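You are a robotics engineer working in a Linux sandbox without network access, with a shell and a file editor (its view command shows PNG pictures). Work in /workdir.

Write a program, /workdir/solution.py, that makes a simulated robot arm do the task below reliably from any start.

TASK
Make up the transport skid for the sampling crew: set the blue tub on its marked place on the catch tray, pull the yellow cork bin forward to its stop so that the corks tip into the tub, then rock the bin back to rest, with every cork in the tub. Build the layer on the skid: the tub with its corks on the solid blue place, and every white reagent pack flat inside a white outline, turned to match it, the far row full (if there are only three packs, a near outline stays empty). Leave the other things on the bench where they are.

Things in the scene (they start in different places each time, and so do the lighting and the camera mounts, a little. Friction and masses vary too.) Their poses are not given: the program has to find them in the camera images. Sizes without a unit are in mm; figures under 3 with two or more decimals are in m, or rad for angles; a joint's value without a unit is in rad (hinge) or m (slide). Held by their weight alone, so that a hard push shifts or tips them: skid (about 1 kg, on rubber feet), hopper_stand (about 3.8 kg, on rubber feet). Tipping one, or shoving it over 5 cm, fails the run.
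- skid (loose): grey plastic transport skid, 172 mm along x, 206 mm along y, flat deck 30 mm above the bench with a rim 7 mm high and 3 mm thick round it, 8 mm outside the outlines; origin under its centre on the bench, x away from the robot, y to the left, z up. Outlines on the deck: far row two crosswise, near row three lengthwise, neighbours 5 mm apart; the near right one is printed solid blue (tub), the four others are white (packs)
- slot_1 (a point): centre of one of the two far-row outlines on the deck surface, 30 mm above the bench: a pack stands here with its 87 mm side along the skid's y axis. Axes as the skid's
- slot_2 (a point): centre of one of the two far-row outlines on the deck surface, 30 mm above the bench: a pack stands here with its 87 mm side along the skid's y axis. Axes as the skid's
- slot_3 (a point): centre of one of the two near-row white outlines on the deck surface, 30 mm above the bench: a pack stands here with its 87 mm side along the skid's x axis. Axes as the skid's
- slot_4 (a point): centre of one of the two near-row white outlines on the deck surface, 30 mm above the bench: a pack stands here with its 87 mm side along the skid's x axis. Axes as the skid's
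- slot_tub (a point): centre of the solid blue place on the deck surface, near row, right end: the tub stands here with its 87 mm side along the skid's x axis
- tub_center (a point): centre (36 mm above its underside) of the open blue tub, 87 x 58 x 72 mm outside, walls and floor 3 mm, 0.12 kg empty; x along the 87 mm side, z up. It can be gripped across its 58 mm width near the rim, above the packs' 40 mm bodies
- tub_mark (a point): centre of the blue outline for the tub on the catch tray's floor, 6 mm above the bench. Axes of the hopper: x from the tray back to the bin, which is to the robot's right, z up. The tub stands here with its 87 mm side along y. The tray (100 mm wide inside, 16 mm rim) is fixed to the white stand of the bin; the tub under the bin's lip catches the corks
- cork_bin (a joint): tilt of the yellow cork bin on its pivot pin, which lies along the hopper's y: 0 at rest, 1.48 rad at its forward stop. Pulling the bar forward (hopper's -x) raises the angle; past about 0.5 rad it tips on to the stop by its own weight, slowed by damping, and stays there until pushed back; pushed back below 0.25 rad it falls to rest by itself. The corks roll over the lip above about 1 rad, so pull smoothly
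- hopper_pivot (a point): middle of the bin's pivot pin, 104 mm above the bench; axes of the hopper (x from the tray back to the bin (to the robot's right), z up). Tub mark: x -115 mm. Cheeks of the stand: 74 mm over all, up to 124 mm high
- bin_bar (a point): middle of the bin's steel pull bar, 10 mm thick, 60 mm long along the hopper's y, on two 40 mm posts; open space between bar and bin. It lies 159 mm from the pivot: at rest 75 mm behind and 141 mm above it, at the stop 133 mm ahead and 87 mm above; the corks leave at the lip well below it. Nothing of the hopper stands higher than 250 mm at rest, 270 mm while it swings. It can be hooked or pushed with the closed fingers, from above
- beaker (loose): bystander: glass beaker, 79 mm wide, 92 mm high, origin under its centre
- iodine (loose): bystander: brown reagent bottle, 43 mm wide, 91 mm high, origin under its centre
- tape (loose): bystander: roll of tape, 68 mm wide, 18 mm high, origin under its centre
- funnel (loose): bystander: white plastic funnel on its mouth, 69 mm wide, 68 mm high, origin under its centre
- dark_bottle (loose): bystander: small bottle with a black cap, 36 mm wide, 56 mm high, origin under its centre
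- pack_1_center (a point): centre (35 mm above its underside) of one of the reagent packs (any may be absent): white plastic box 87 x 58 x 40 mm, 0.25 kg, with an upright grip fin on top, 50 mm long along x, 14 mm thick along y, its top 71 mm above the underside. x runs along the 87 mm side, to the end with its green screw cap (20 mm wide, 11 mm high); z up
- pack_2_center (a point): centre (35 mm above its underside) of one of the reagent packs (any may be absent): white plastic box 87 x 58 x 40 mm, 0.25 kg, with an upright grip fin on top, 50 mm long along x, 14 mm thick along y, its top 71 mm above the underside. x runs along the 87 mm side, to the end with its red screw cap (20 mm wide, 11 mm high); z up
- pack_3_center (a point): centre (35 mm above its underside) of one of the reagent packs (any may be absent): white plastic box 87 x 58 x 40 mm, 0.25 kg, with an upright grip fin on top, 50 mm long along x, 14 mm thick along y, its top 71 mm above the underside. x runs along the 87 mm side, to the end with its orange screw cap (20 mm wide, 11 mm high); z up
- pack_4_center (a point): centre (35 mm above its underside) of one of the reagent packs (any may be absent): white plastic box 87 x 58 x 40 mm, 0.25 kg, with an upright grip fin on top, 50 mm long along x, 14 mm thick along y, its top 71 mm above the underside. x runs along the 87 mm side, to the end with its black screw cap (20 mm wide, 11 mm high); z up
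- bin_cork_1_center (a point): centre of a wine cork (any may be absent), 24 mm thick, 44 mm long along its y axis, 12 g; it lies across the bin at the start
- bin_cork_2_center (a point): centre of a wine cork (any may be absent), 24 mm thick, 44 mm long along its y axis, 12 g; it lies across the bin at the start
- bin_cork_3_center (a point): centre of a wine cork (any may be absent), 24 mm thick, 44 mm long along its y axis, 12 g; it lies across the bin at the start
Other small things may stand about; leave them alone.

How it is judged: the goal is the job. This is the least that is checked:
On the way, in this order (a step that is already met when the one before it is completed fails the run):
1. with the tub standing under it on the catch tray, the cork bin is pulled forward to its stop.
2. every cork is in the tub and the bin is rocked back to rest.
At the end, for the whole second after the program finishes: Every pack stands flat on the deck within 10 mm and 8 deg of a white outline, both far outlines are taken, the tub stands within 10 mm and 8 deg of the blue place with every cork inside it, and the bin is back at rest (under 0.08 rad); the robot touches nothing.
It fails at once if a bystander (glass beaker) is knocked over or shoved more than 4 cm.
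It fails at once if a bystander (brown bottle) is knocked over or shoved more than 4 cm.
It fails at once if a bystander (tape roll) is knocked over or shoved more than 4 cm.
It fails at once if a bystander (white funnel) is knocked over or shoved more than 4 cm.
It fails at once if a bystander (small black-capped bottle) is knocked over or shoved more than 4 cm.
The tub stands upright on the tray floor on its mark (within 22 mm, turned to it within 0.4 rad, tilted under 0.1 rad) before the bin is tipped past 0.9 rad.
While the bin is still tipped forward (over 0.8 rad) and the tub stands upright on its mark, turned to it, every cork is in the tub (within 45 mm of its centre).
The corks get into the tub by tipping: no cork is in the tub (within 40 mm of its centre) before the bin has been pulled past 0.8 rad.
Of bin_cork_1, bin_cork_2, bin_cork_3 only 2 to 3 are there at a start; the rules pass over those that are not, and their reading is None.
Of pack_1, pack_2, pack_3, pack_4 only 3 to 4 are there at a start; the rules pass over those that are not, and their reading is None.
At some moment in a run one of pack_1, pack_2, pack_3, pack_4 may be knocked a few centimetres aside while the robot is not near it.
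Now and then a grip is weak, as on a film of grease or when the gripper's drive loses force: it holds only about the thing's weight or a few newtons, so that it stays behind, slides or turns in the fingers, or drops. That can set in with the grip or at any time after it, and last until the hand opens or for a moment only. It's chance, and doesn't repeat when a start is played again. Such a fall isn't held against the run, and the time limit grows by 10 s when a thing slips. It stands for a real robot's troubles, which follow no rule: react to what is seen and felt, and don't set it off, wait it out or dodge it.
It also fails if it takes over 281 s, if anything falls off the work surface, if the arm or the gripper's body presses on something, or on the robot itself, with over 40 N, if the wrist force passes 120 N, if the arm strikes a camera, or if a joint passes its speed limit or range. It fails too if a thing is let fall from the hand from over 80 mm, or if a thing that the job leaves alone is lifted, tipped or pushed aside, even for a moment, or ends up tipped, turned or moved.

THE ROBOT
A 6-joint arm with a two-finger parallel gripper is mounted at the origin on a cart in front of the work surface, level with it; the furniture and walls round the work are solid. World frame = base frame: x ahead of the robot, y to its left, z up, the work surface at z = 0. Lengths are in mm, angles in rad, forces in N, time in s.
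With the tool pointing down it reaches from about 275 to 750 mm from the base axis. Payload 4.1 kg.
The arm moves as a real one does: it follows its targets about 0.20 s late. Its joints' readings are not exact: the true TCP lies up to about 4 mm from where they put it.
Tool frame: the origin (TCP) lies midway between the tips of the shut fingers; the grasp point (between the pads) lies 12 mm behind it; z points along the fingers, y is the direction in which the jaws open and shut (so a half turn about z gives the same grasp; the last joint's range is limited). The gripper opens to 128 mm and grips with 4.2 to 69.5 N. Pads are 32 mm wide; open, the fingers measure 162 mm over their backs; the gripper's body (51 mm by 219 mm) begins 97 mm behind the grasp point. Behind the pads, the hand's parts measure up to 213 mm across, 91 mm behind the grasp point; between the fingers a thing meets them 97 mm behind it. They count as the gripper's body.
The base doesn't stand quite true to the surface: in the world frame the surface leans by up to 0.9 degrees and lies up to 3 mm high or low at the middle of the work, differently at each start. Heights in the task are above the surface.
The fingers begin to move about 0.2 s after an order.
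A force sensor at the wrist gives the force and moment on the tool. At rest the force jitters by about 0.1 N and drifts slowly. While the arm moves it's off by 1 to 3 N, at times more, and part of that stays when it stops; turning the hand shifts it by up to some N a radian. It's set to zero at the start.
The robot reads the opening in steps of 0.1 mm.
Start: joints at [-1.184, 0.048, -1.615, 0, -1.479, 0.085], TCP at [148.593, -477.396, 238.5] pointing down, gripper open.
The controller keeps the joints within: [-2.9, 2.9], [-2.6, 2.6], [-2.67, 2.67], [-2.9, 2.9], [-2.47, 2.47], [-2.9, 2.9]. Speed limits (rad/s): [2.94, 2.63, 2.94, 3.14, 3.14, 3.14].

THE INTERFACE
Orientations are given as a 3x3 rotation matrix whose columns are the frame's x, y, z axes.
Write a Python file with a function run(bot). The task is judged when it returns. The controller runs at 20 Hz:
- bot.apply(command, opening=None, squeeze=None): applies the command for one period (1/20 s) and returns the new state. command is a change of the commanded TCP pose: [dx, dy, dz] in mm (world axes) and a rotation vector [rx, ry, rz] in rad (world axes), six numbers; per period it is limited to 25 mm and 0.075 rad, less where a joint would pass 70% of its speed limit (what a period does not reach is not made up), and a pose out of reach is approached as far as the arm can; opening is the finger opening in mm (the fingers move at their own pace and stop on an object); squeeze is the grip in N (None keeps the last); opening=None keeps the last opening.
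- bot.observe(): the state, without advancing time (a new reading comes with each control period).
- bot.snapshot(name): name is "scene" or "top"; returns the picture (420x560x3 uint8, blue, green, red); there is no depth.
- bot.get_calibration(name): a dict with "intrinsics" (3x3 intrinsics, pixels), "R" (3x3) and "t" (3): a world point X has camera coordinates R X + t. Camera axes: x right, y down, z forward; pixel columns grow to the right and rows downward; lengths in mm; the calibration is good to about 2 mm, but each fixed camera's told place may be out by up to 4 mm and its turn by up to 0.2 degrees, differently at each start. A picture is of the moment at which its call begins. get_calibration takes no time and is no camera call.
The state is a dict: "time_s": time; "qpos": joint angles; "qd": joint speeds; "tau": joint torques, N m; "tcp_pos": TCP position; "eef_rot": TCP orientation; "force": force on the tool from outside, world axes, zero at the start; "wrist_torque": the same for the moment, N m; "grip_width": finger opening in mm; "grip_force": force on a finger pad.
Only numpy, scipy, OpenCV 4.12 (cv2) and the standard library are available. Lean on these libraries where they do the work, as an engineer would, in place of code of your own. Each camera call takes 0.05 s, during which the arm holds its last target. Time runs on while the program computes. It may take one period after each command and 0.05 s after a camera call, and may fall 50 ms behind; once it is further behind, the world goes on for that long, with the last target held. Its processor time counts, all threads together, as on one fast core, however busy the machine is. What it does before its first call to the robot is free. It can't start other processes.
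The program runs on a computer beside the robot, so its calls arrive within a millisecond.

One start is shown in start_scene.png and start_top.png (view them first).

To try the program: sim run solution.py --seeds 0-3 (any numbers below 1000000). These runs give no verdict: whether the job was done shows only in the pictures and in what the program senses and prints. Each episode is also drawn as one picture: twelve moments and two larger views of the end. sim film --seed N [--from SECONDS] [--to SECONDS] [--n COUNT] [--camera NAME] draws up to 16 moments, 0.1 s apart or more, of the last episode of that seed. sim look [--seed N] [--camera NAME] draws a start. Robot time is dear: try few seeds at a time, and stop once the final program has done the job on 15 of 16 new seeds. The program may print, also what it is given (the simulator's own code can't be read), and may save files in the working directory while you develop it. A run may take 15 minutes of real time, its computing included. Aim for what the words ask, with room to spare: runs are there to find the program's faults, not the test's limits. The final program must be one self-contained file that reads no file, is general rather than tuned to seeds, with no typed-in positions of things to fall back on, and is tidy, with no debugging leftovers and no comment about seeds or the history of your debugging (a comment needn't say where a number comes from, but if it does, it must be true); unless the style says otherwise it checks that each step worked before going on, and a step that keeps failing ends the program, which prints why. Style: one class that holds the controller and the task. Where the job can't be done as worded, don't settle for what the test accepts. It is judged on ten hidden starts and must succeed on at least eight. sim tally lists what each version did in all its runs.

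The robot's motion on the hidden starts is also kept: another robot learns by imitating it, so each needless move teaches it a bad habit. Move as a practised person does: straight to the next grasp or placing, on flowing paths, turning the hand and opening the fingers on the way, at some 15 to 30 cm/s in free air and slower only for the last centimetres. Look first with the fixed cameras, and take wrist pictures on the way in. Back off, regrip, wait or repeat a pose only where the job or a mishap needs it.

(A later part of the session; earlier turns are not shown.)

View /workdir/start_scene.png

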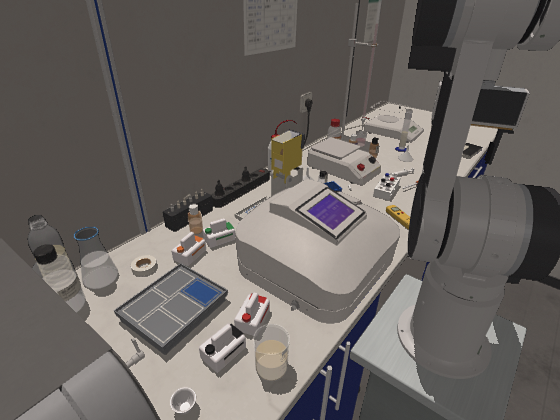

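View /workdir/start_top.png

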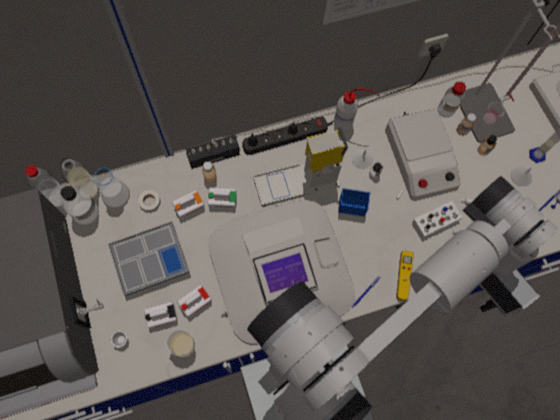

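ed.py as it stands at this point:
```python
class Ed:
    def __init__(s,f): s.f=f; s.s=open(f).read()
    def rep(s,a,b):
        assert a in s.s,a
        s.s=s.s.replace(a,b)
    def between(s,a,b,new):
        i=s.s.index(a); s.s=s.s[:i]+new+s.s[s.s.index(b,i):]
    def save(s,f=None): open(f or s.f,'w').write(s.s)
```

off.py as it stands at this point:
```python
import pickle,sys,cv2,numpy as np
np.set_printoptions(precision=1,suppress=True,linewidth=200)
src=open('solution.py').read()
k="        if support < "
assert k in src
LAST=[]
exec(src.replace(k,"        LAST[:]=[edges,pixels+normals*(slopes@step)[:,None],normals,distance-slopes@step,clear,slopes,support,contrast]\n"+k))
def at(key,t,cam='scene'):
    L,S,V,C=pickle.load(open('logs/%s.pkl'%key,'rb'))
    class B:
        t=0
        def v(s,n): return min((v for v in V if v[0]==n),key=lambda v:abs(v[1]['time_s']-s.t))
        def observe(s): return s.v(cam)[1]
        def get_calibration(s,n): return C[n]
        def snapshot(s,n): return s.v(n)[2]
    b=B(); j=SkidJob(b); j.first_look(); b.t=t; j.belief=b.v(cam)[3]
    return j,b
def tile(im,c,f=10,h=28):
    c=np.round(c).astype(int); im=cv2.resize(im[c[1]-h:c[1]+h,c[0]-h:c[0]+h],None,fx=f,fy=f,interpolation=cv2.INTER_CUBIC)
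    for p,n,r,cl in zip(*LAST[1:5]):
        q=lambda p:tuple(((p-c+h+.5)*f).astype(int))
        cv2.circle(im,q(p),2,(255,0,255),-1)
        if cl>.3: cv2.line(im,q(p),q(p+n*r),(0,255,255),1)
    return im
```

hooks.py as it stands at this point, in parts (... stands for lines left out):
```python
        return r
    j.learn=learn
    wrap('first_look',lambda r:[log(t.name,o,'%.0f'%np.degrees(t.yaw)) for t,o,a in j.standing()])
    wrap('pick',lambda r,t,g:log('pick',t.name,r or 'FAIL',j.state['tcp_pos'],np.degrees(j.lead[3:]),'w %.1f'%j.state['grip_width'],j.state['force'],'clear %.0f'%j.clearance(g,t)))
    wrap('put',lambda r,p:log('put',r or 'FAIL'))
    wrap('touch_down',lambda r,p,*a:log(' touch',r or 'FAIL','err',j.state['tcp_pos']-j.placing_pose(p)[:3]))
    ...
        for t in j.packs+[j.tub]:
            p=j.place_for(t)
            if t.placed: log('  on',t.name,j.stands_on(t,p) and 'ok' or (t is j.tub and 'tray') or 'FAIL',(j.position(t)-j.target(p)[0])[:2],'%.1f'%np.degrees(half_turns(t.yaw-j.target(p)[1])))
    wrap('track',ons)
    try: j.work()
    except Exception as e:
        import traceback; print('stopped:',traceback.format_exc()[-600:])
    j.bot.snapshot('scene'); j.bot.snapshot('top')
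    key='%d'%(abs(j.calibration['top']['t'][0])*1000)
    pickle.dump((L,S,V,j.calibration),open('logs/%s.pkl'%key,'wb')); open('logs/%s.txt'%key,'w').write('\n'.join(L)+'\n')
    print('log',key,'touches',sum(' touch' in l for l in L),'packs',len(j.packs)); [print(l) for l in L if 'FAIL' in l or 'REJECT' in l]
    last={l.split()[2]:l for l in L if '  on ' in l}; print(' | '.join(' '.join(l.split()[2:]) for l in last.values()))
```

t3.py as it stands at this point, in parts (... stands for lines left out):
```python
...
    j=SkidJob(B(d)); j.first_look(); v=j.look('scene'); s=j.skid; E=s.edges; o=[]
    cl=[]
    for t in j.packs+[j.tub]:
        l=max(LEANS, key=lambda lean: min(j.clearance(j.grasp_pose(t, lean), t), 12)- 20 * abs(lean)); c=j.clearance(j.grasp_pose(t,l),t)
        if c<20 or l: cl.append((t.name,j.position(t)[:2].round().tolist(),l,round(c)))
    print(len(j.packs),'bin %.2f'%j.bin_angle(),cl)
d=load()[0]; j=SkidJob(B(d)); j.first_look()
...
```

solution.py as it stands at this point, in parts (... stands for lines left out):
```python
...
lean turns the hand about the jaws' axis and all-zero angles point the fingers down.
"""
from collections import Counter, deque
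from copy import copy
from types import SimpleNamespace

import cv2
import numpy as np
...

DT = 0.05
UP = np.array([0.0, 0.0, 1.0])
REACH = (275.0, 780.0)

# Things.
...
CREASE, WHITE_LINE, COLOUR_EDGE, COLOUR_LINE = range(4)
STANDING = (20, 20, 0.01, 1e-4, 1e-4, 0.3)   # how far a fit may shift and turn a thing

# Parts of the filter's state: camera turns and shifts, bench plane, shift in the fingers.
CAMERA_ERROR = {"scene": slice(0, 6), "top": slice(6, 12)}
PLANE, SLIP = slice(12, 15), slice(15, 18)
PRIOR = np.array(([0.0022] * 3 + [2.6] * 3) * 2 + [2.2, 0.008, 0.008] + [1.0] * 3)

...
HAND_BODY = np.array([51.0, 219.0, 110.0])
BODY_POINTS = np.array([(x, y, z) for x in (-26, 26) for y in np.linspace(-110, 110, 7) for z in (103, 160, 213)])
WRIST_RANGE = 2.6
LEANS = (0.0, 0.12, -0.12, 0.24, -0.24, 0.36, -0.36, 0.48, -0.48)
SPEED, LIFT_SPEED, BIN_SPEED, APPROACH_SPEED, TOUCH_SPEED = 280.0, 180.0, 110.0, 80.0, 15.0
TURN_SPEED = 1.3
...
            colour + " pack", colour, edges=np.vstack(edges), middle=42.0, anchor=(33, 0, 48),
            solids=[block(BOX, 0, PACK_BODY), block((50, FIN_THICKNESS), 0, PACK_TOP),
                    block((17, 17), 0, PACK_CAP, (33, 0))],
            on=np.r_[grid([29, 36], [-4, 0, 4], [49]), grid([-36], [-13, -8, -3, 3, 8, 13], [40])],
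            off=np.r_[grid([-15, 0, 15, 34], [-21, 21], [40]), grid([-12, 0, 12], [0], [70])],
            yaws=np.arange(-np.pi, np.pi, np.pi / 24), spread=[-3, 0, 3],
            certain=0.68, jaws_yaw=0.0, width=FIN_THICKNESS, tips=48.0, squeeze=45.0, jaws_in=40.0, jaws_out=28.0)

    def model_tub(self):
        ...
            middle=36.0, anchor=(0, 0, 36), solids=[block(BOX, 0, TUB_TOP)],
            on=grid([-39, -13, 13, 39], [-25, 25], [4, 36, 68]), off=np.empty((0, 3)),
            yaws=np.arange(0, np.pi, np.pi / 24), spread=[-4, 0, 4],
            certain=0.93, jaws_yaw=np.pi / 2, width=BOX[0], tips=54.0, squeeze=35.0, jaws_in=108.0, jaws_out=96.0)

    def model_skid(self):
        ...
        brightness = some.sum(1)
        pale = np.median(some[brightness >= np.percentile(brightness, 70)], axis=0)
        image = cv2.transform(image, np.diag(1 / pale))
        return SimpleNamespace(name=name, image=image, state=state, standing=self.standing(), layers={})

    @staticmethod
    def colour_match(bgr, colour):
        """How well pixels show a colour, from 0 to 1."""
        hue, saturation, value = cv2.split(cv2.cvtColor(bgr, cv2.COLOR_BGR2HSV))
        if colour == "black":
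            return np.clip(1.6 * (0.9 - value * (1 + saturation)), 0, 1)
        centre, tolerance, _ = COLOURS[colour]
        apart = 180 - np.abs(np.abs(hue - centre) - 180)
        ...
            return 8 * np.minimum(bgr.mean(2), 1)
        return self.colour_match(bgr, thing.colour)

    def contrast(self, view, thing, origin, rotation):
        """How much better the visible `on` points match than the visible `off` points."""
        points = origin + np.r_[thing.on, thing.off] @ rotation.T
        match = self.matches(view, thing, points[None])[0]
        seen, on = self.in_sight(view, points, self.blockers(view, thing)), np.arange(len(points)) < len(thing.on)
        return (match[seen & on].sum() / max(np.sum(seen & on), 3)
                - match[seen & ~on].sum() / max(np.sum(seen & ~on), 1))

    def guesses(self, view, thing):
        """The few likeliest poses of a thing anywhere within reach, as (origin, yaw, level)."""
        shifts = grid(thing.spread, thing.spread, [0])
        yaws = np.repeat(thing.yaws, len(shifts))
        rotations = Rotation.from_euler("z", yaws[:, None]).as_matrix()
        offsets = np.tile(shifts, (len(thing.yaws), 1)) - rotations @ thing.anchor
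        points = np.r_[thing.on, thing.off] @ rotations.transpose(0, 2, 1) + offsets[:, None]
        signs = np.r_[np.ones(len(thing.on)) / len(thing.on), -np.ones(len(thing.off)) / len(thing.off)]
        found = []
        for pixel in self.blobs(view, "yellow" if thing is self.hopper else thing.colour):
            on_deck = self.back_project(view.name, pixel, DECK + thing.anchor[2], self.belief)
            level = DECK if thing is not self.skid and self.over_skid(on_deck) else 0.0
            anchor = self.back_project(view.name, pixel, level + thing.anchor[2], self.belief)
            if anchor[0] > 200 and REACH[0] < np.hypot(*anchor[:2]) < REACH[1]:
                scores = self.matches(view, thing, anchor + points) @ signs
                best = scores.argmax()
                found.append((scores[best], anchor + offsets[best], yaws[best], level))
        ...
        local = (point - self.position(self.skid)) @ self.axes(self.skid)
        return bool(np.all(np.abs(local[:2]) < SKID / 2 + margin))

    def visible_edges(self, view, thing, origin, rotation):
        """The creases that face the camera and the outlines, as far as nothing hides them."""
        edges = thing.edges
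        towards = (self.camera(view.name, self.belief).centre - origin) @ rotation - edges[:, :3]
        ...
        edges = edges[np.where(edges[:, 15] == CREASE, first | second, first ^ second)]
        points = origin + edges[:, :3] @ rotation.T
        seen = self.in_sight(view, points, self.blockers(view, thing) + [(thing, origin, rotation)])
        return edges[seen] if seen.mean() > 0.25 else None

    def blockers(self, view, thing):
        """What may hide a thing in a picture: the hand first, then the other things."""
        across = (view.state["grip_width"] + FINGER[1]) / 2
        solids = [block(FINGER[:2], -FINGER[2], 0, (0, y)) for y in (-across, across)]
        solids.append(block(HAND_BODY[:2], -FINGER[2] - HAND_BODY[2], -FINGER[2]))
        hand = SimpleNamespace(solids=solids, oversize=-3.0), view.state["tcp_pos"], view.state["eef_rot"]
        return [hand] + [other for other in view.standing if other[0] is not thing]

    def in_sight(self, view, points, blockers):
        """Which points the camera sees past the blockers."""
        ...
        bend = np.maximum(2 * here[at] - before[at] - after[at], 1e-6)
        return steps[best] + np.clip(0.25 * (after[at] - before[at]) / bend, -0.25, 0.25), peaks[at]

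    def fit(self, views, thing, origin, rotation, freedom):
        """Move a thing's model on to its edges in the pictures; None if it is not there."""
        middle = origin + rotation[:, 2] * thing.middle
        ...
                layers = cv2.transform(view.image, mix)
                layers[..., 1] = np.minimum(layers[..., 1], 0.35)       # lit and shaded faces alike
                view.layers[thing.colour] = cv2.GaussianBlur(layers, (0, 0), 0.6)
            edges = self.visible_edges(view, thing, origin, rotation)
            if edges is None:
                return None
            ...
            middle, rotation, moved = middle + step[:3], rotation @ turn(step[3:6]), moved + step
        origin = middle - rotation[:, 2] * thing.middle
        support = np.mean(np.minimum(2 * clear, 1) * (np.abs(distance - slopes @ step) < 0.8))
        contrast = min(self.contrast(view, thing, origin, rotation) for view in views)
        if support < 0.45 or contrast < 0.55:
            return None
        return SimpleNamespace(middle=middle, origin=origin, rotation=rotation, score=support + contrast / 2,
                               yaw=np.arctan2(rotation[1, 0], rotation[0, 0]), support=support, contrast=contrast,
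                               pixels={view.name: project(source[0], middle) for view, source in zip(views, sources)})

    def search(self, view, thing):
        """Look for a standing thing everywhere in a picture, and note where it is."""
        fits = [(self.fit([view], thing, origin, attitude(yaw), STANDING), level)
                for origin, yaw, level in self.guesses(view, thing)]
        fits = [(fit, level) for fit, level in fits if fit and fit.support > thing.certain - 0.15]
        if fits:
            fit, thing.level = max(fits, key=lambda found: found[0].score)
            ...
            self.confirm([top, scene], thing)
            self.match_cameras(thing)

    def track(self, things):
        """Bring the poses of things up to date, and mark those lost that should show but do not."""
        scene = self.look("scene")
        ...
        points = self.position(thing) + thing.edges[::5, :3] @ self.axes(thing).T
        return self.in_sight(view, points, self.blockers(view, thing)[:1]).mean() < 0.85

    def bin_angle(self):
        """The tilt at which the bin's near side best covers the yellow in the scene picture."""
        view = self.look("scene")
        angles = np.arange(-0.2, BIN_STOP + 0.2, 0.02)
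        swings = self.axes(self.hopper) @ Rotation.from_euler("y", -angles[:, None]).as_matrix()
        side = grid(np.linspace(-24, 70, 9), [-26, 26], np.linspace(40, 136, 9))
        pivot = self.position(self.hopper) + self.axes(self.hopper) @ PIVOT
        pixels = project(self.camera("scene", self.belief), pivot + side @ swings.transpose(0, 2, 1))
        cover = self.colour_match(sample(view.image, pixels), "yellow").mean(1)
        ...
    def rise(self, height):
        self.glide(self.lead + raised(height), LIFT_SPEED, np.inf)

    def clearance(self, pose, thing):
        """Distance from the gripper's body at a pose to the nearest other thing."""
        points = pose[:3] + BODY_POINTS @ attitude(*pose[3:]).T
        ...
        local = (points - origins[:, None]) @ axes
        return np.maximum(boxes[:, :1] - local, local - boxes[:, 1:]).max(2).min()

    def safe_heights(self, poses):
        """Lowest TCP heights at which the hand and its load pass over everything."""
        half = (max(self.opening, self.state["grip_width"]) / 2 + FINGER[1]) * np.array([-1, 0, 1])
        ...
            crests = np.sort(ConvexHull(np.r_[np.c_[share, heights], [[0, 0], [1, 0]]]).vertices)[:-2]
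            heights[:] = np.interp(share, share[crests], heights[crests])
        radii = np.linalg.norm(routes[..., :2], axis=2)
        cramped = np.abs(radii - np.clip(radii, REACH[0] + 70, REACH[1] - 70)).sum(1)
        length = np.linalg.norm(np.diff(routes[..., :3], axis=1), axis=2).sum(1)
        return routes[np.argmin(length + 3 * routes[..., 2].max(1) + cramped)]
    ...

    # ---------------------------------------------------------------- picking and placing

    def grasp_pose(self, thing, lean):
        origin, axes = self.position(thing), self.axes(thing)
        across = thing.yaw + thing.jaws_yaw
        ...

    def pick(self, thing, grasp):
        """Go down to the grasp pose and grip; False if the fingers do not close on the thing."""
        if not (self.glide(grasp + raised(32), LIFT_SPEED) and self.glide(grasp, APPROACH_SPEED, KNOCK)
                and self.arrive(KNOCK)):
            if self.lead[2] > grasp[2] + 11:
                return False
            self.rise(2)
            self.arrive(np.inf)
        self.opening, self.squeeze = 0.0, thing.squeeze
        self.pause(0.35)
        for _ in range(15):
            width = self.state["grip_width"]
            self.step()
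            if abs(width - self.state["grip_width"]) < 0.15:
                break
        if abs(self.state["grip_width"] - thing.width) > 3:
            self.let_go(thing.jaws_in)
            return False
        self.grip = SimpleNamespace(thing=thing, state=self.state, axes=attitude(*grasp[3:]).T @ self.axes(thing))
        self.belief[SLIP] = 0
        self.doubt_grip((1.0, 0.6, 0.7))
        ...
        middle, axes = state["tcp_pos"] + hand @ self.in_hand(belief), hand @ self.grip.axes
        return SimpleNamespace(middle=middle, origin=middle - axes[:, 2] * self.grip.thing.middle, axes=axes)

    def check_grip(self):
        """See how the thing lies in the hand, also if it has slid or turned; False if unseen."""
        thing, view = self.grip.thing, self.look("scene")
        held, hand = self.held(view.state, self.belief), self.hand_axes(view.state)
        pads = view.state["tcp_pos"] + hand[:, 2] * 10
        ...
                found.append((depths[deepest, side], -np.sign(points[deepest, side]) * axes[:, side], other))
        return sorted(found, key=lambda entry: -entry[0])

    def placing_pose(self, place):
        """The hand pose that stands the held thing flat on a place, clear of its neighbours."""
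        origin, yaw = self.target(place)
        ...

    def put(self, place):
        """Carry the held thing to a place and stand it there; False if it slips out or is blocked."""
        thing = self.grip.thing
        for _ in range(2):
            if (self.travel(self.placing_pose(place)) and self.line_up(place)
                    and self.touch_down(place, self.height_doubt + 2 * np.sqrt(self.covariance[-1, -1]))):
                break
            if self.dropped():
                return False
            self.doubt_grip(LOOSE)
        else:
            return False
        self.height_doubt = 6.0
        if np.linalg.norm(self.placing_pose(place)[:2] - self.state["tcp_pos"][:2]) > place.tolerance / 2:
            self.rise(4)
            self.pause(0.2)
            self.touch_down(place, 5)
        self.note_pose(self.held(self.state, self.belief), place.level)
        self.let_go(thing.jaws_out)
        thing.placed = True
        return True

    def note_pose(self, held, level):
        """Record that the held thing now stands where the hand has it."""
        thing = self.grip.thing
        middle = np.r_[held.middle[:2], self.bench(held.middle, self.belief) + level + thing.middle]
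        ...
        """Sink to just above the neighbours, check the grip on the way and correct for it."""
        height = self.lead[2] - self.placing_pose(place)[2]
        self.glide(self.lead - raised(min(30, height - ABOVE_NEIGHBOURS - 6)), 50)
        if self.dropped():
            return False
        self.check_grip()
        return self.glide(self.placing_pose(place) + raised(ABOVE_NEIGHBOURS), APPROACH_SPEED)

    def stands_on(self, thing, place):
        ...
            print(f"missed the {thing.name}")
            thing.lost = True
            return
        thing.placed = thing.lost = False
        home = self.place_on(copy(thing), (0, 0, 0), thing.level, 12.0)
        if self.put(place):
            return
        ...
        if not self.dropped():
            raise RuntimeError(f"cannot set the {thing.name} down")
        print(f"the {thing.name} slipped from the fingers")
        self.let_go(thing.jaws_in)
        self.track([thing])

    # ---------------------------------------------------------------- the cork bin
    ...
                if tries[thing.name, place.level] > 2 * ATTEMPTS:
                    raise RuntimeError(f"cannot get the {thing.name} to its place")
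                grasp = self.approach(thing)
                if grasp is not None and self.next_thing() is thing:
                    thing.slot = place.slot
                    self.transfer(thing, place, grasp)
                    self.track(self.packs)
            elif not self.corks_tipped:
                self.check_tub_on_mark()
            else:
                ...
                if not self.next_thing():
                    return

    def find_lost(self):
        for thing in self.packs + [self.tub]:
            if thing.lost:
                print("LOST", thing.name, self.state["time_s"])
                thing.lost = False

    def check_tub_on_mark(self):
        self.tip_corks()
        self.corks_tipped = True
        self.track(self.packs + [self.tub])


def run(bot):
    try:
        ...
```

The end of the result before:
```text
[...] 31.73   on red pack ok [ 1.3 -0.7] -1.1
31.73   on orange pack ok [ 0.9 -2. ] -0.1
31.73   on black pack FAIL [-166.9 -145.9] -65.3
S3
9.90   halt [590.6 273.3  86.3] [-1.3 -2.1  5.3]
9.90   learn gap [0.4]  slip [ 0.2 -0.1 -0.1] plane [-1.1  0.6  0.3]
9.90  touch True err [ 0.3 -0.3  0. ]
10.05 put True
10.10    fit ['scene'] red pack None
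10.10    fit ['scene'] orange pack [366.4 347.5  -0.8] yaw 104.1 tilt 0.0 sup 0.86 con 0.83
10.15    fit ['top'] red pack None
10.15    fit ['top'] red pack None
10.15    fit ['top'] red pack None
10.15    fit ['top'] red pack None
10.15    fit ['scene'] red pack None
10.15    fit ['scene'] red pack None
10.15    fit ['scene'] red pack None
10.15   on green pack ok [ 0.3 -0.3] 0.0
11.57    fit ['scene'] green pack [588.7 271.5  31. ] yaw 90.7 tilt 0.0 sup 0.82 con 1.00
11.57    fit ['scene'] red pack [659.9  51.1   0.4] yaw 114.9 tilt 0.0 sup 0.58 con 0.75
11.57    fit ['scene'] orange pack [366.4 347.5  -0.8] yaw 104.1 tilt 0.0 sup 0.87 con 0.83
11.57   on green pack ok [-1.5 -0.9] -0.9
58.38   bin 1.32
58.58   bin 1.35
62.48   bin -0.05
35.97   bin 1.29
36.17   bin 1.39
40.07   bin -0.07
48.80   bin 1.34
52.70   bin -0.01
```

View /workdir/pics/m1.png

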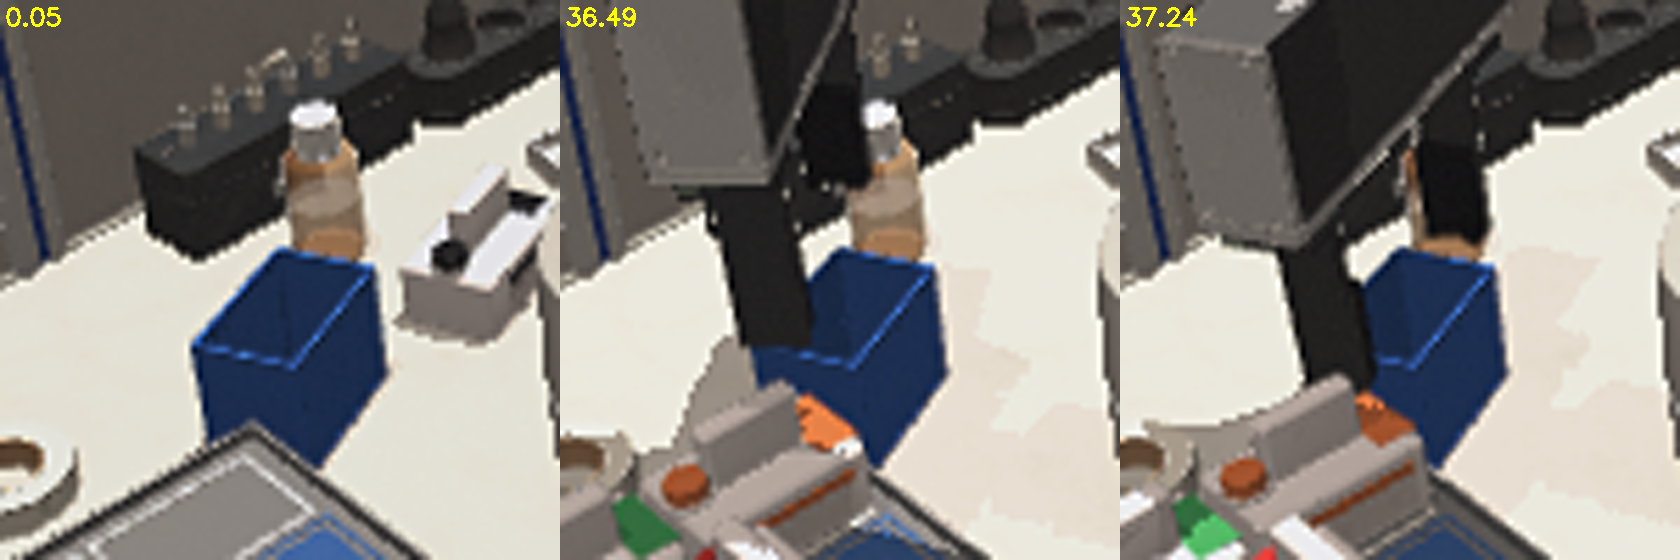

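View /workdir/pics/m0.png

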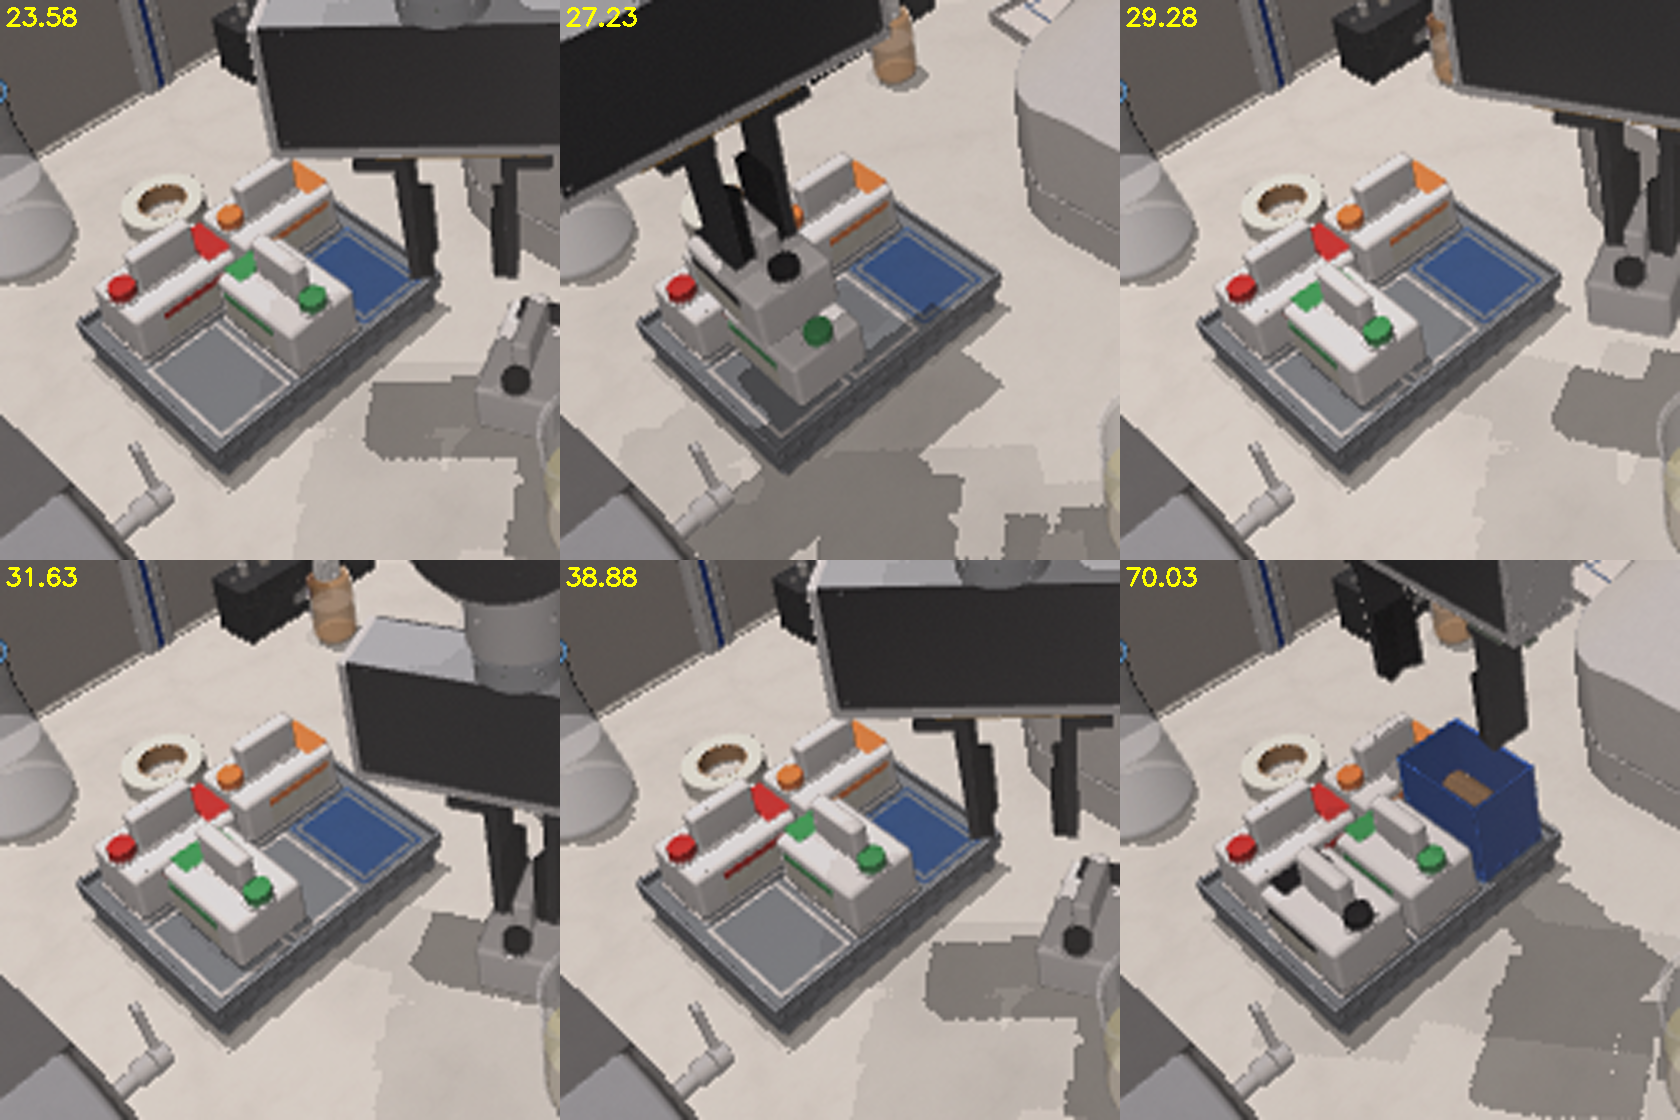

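```bash
cd /workdir; python3 - <<'E'
from ed import Ed
e=Ed('solution.py')
e.rep("return np.clip(1.6 * (0.9 - value * (1 + saturation)), 0, 1)","return -np.log(np.clip(value * (1 + saturation), 0.25, 1))")
e.rep('"""How well pixels show a colour, from 0 to 1."""','"""How well pixels show a colour, from 0 to about 1."""')
e.rep("[-4, 0, 4], [49])","[-4, 0, 4], [50])"); e.rep("grid([29, 36]","grid([30, 37]"); e.rep("8, 13], [40])","8, 13], [41])")
e.between("    def contrast(","    def guesses(",'''    def contrast(self, view, thing, origin, rotation):
        """How much better the visible `on` points match than the `off` points; nan if hidden."""
        points = origin + np.r_[thing.on, thing.off] @ rotation.T
        match = self.matches(view, thing, points[None])[0]
        itself = [] if thing is self.tub else [(thing, origin, rotation)]
        seen = self.in_sight(view, points, self.blockers(view, thing) + itself)
        on = np.arange(len(points)) < len(thing.on)
        if np.sum(seen & on) < 3:
            return np.nan
        return match[seen & on].mean() - match[seen & ~on].sum() / max(np.sum(seen & ~on), 1)

    def scores(self, view, thing, points):
        """The contrast for many poses at once, given their `on` and `off` points."""
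        on, off = np.split(self.matches(view, thing, points), [len(thing.on)], axis=1)
        return on.mean(1) - off.sum(1) / max(len(thing.off), 1)

    def plausible(self, thing, point):
        """A thing is looked for within reach and, once it was seen, not far from there."""
        return (point[0] > BENCH_FRONT and REACH[0] < np.hypot(*point[:2]) < REACH[1] + 50
                and (not thing.pixels or np.linalg.norm((point - self.position(thing))[:2]) < 170))

''')
e.rep("REACH = (275.0, 780.0)","REACH, BENCH_FRONT = (275.0, 750.0), 200.0"); e.rep("REACH[1] - 70","REACH[1] - 40")
e.between("        signs = np.r_","        found = []","")
e.rep("if anchor[0] > 200 and REACH[0] < np.hypot(*anchor[:2]) < REACH[1]:","if self.plausible(thing, anchor):")
e.rep("self.matches(view, thing, anchor + points) @ signs","self.scores(view, thing, anchor + points) + 0.1 * bool(thing.pixels) * np.cos(yaws - thing.yaw)")
e.rep("The few likeliest poses of a thing anywhere within reach,","The few likeliest poses of a standing thing,")
e.rep("def visible_edges(self, view, thing, origin, rotation):","def visible_edges(self, view, thing, origin, rotation, share):")
e.rep("seen.mean() > 0.25","seen.mean() > share"); e.rep("self.visible_edges(view, thing, origin, rotation)","self.visible_edges(view, thing, origin, rotation, share)")
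e.rep("rotation, freedom):","rotation, freedom, share=0.25):")
e.rep('''as far as nothing hides them."""''','''if more than `share` of them show."""''')
e.rep('''        return [hand] + [other for other in view.standing if other[0] is not thing]
''','''        return [hand] + [other for other in view.carried + view.standing if other[0] is not thing]
''')
e.rep("the hand first, then the other things","the hand, its load and the other things")
e.rep('''        return SimpleNamespace(name=name, image=image, state=state, standing=self.standing(), layers={})''','''        held = self.grip and self.held(state, self.belief)
        return SimpleNamespace(name=name, image=image, state=state, layers={}, standing=self.standing(),
                               carried=[(self.grip.thing, held.origin, held.axes)] if held else [])''')
e.rep("attitude(yaw), STANDING), level)","attitude(yaw), STANDING, 0.35 if thing.pixels else 0.5), level)")
e.rep("fit.support > thing.certain - 0.15","fit.score > thing.certain + 0.25")
e.rep("if support < 0.45 or contrast < 0.55:","if support < 0.45 or not contrast > 0.55:")
e.rep("contrast = min(self.contrast(view, thing, origin, rotation) for view in views)","contrast = np.min([1] + [self.contrast(view, thing, origin, rotation) for view in views])")
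e.rep(" support=support, contrast=contrast,"," support=support,")
e.between("    def track(","    def bin_angle(",'''    def track(self, things, scene=None):
        """Bring the poses of things up to date; one that has left and is not found is marked lost."""
        scene, top = scene or self.look("scene"), None
        for thing in things:
            gone = self.contrast(scene, thing, self.position(thing), self.axes(thing)) < 0.4
            if not gone if thing.placed and self.behind_hand(scene, thing) else self.confirm([scene], thing):
                continue
            top = top or self.look("top")
            if not (self.confirm([top], thing) or self.search(top, thing) or self.search(scene, thing)):
                thing.lost |= gone

    def behind_hand(self, view, thing):
        points = self.position(thing) + thing.edges[::5, :3] @ self.axes(thing).T
        return self.in_sight(view, points, self.blockers(view, thing)[:1 + len(view.carried)]).mean() < 0.9

    def triangulate(self, pixels):
        """The point nearest to the rays of both cameras' pixels, and how far it is from them."""
        rows, sides = [], []
        for name, pixel in pixels.items():
            camera = self.camera(name, self.belief)
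            ray = np.linalg.solve(camera.matrix, [*pixel, 1.0])
            rows.append(np.eye(3) - np.outer(ray, ray) / (ray @ ray))
            sides.append(rows[-1] @ camera.centre)
        point, miss = np.linalg.lstsq(np.vstack(rows), np.concatenate(sides), rcond=None)[:2]
        return point, np.sqrt(miss.sum())

    def search_askew(self, thing):
        """Look with both cameras for a thing that may have landed tilted, on top of something."""
        views = [self.look("top"), self.look("scene")]
        tilts = np.linspace(-0.6, 0.6, 7)
        angles = grid(thing.yaws[::2], tilts, tilts)
        rotations = Rotation.from_euler("ZYX", angles).as_matrix()
        points = (np.r_[thing.on, thing.off] - thing.anchor) @ rotations.transpose(0, 2, 1)
        spots = [[pixel for pixel in self.blobs(view, thing.colour)
                  if self.plausible(thing, self.back_project(view.name, pixel, 90, self.belief))] for view in views]
        guesses = []
        for top, scene in product(*spots):
            anchor, miss = self.triangulate({"top": top, "scene": scene})
            if miss < 10 and 20 < anchor[2] < 250:
                scores = sum(self.scores(view, thing, anchor + points) for view in views) + rotations[:, 2, 2] / 2
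                guesses += [(scores[i], anchor - rotations[i] @ thing.anchor, rotations[i])
                            for i in np.argsort(-scores)[:12]]
        guesses.sort(key=lambda guess: -guess[0])
        fits = [self.fit(views, thing, origin, rotation, ASKEW) for _, origin, rotation in guesses[:24]]
        fits = [self.fit(views, thing, fit.origin, fit.rotation, ASKEW) for fit in fits if fit]
        best = max(filter(None, fits), key=lambda fit: fit.score, default=None)
        if not best or best.score < thing.certain + 0.25:
            return any(self.search(view, thing) for view in views)
        thing.pixels, thing.lost = best.pixels, False
        thing.yaw, *thing.tilt = pose_of(best.origin, best.rotation)[3:]
        thing.level = best.middle[2] - self.bench(best.middle, self.belief) - thing.middle
        level = min((0.0, DECK), key=lambda level: abs(level - thing.level))
        if np.hypot(*thing.tilt) < 0.06 and abs(level - thing.level) < 4:
            thing.tilt, thing.level = (0.0, 0.0), level
        return True

''')
e.rep("from copy import copy\n","from copy import copy\nfrom itertools import product\n")
e.rep("\n\n# Parts of the filter","\nASKEW = (20, 20, 20, 0.3, 0.3, 0.3)\n\n# Parts of the filter")
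e.rep("[-26, 26], np.linspace(40, 136, 9)","[-27], np.linspace(40, 138, 9)")
# grasp choice
e.between("    def clearance(","    def safe_heights(",'''    def clearances(self, poses, points, thing):
        """For each hand pose, the distance from points of the hand to the nearest other thing."""
        boxes, _, origins, axes = solids_of(other for other in self.standing() if other[0] is not thing)
        placed = np.vstack([pose[:3] + points @ attitude(*pose[3:]).T for pose in poses])
        local = (placed - origins[:, None]) @ axes
        return np.maximum(boxes[:, :1] - local, local - boxes[:, 1:]).max(2).min(0).reshape(len(poses), -1).min(1)

''')
e.between("    def grasp_pose(","    def pick(",'''    def grasp_pose(self, thing, lean=0.0, slide=0.0):
        """The hand pose that grips a thing, leaning about the jaws' axis and slid along the pads."""
        origin, axes = self.position(thing), self.axes(thing)
        yaw = self.wrist_yaw(thing.yaw + thing.jaws_yaw, origin)
        upright = axes @ attitude(yaw - thing.yaw)
        tips = origin + upright @ (slide, 0, thing.tips + FINGER[0] / 3 * abs(np.sin(lean)))
        return pose_of(tips, upright @ attitude(0, lean), yaw)

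    def choose_grasp(self, thing):
        """The least lean that gives the gripper's body room, and the least slide for the fingers."""
        room = self.clearances([self.grasp_pose(thing, lean) for lean in LEANS], BODY_POINTS, thing)
        lean = LEANS[np.argmax(np.minimum(room, 13) - 20 * np.abs(LEANS))]
        sides = thing.jaws_in / 2 + np.array([0, FINGER[1]])
        fingers = grid(np.linspace(-16, 16, 5), np.r_[sides, -sides], [0, 20])
        room = self.clearances([self.grasp_pose(thing, lean, slide) for slide in thing.slides], fingers, thing)
        return lean, thing.slides[np.argmax(np.minimum(room, 7) - 0.15 * np.abs(thing.slides))]

    def approach(self, thing):
        """Bring the open hand over a thing and look again; the grasp pose, or None if it has moved."""
        choice = self.choose_grasp(thing)
        expected = self.grasp_pose(thing, *choice)
        if not (self.travel(expected, thing.jaws_in) and self.glide(self.lead - raised(18), APPROACH_SPEED)):
            return None
        self.track([thing])
        grasp = self.grasp_pose(thing, *choice)
        moved = thing.lost or np.linalg.norm((grasp - expected)[:3]) > 8 or abs((grasp - expected)[3]) > 0.15
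        return None if moved else grasp

''')
e.rep("LEANS = (0.0, 0.12, -0.12, 0.24, -0.24, 0.36, -0.36, 0.48, -0.48)","LEANS = np.linspace(-0.6, 0.6, 13)")
e.rep("jaws_in=40.0, jaws_out=28.0","jaws_in=38.0, jaws_out=28.0,\n            slides=np.array([-4.0, 0.0, 4.0])"); e.rep("jaws_in=108.0, jaws_out=96.0","jaws_in=102.0, jaws_out=96.0,\n            slides=np.linspace(-16, 16, 9)")
e.rep("self.glide(grasp + raised(32), LIFT_SPEED)","self.glide(grasp + raised(32), 1.5 * APPROACH_SPEED)")
e.rep('''        self.pause(0.35)
''','''        self.pause(0.2)
        self.track([pack for pack in self.packs if pack.placed and pack is not thing])
        self.pause(0.1)
''')
e.rep("def check_grip(self):","def check_grip(self, view):"); e.rep('thing, view = self.grip.thing, self.look("scene")','thing = self.grip.thing')
e.rep('''        self.check_grip()
        return self.glide''','''        view = self.look("scene")
        self.check_grip(view)
        if place.base is self.skid:
            self.track([pack for pack in self.packs if pack.placed], view)
        return not self.blocked(self.grip.thing, place) and self.glide''')
e.rep('''            if self.dropped():
                return False
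            self.doubt_grip(LOOSE)
''','''            if self.dropped() or self.blocked(thing, place):
                return False
            self.doubt_grip(LOOSE)
            self.back_off(10)
''')
e.rep('''    def placing_pose(''','''    def blocked(self, thing, place):
        return self.crowding(thing, place)[0][0] > 3

    def placing_pose(''')
e.rep('''    def clearances(''','''    def back_off(self, height):
        """Lift off something that was touched, and forget the force felt there."""
        self.rise(height)
        self.pause(0.4)
        self.forces.extend([self.state["force"]] * self.forces.maxlen)

    def clearances(''')
e.rep('''            if self.lead[2] > grasp[2] + 11:
                return False
            self.rise(2)
            self.arrive(np.inf)
''','''            self.back_off(2)
            if self.lead[2] > grasp[2] + 12:
                return False
''')
e.rep('''        thing.placed = thing.lost = False
''','''        if self.blocked(thing, place):
            self.let_go(thing.jaws_in)
            return
        thing.placed = False
''')
e.rep('''        self.let_go(thing.jaws_in)
        self.track([thing])
''','''        self.note_pose(self.held(self.state, self.belief), thing.level)
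        self.let_go(thing.jaws_in)
        self.arrive()
        thing.lost = not (self.confirm([self.look("top"), self.look("scene")], thing) and self.stands_on(thing, home))
''')
e.rep("if grasp is not None and self.next_thing() is thing:","if grasp is not None:")
e.rep('''                    self.track(self.packs)
''','''                    self.track([pack for pack in self.packs if pack is not thing])
''')
e.between("    def find_lost(","    def check_tub_on_mark(",'''    def find_lost(self):
        """Swing the arm out of both cameras' way and find what was dropped, missed or knocked."""
        for thing in self.packs + [self.tub]:
            if thing.lost:
                x, y, _ = self.position(thing)
                aside = attitude(np.arctan2(y, x) - 0.65) @ (np.mean(REACH), 0, 250)
                self.travel(np.r_[aside, self.wrist_yaw(self.lead[3], aside), 0, 0])
                self.arrive()
                if not any(self.search_askew(thing) for _ in range(ATTEMPTS)):
                    raise RuntimeError(f"cannot find the {thing.name} standing anywhere near where it was")

''')
e.save()
e=Ed('hooks.py')
e.rep("j.clearance(g,t)","j.clearances([g],BODY_POINTS,t)[0]")
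e.rep("    wrap('track',ons)","    wrap('track',ons); wrap('choose_grasp',lambda r,t: any(r) and log('  choice',r)); wrap('search_askew',lambda r,t:log('askew (FAIL before)',t.name,r,j.position(t),np.degrees(t.tilt)))\n    wrap('tip_corks',lambda r:j.bot.snapshot('top'))")
e.save()
e=Ed('t3.py'); e.between("        l=max(LEANS","        if c<20","        l,sl=j.choose_grasp(t); c=j.clearances([j.grasp_pose(t,l,sl)],BODY_POINTS,t)[0]\n"); e.rep("l,round(c)","round(float(l),1),float(sl),round(c)"); e.save()
E
python3 t3.py
cat > t4.py <<'E'
from off import *
j,b=at('148176',36.5)
p=j.packs[0]; pl=j.place_on(j.skid,FAR_SLOTS[0],DECK,6); o,y=j.target(pl); p.pixels={'scene':project(j.camera('scene',j.belief),o+UP*42)}; p.yaw=y;p.level=30; j.packs=[p]
print(j.choose_grasp(j.tub)); s=51+np.array([0,17]); print(j.clearances([j.grasp_pose(j.tub,0,x) for x in j.tub.slides],grid(np.linspace(-16,16,5),np.r_[s,-s],[0,20]),j.tub))
j,b=at('148176',0)
import time
for t in j.packs+[j.tub]:
    a=j.position(t); t0=time.time(); print(t.name,j.search_askew(t),j.position(t)-a,t.tilt,time.time()-t0)
L,S,V,C=pickle.load(open('logs/160782.pkl','rb'))
for p,s in S:
    if 12<s['time_s']<12.9: print('%.2f'%s['time_s'],s['tcp_pos'],s['force'],'%.1f %.1f'%(s['grip_width'],s['grip_force']))
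for k in ('160782','112930','144311'):
    L,S,V,C=pickle.load(open('logs/%s.pkl'%k,'rb')); print(np.array([np.linalg.norm(s['force']) for p,s in S if s['grip_width']<1][-120::3]))
E
python3 t4.py
```

```text
3 bin 0.03 [('tub', [530.0, -332.0], 0.0, 0.0, 16)]
4 bin 0.05 [('orange pack', [673.0, 47.0], 0.0, 0.0, 14), ('black pack', [515.0, -312.0], 0.4, 0.0, 13)]
3 bin 0.06 [('green pack', [520.0, -336.0], 0.4, 0.0, 13), ('red pack', [657.0, 52.0], 0.0, 0.0, 16), ('tub', [358.0, 236.0], 0.0, 0.0, 13)]
4 bin 0.10 [('red pack', [656.0, 63.0], 0.0, 0.0, 11), ('orange pack', [664.0, 163.0], 0.0, 0.0, 11), ('tub', [525.0, -322.0], 0.0, 0.0, 20)]
4 bin 0.07 [('orange pack', [530.0, -337.0], 0.1, 0.0, 20), ('black pack', [658.0, 42.0], 0.0, 0.0, 14)]
4 bin 0.03 [('red pack', [686.0, 166.0], 0.0, 0.0, 20), ('orange pack', [670.0, 48.0], 0.0, 0.0, 12), ('tub', [535.0, -334.0], 0.0, 0.0, 18)]
3 bin -0.01 [('red pack', [675.0, 37.0], 0.0, 0.0, 16)]
4 bin 0.09 [('orange pack', [521.0, -319.0], -0.5, 0.0, 6), ('black pack', [657.0, 35.0], 0.0, 0.0, 12)]
3 bin 0.05 [('green pack', [654.0, 43.0], 0.0, 0.0, 13), ('tub', [363.0, 236.0], 0.0, 0.0, 14)]
3 bin 0.10 [('green pack', [659.0, 170.0], 0.0, 0.0, 14), ('orange pack', [651.0, 32.0], 0.0, 0.0, 13)]
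3 bin 0.08 []
bar 0.03; pull0.2 0.17; pull0.4 0.36; pull0.6 0.56; pull0.8 0.79; p1 1.36; p2 1.37; p3 1.37; open 1.36; shut 1.26; side 0.73; p4 1.15; p5 1.45; (np.float64(0.0), np.float64(16.0))
[0.2 0.  0.2 0.  0.2 0.  0.2 3.8 7.4]
Traceback (most recent call last):
  File "/workdir/t4.py", line 8, in <module>
    a=j.position(t); t0=time.time(); print(t.name,j.search_askew(t),j.position(t)-a,t.tilt,time.time()-t0)
                                                  ~~~~~~~~~~~~~~^^^
  File "<string>", line 550, in search_askew
  File "<string>", line 463, in fit
ValueError: operands could not be broadcast together with shapes (189,2) (404,1)
```

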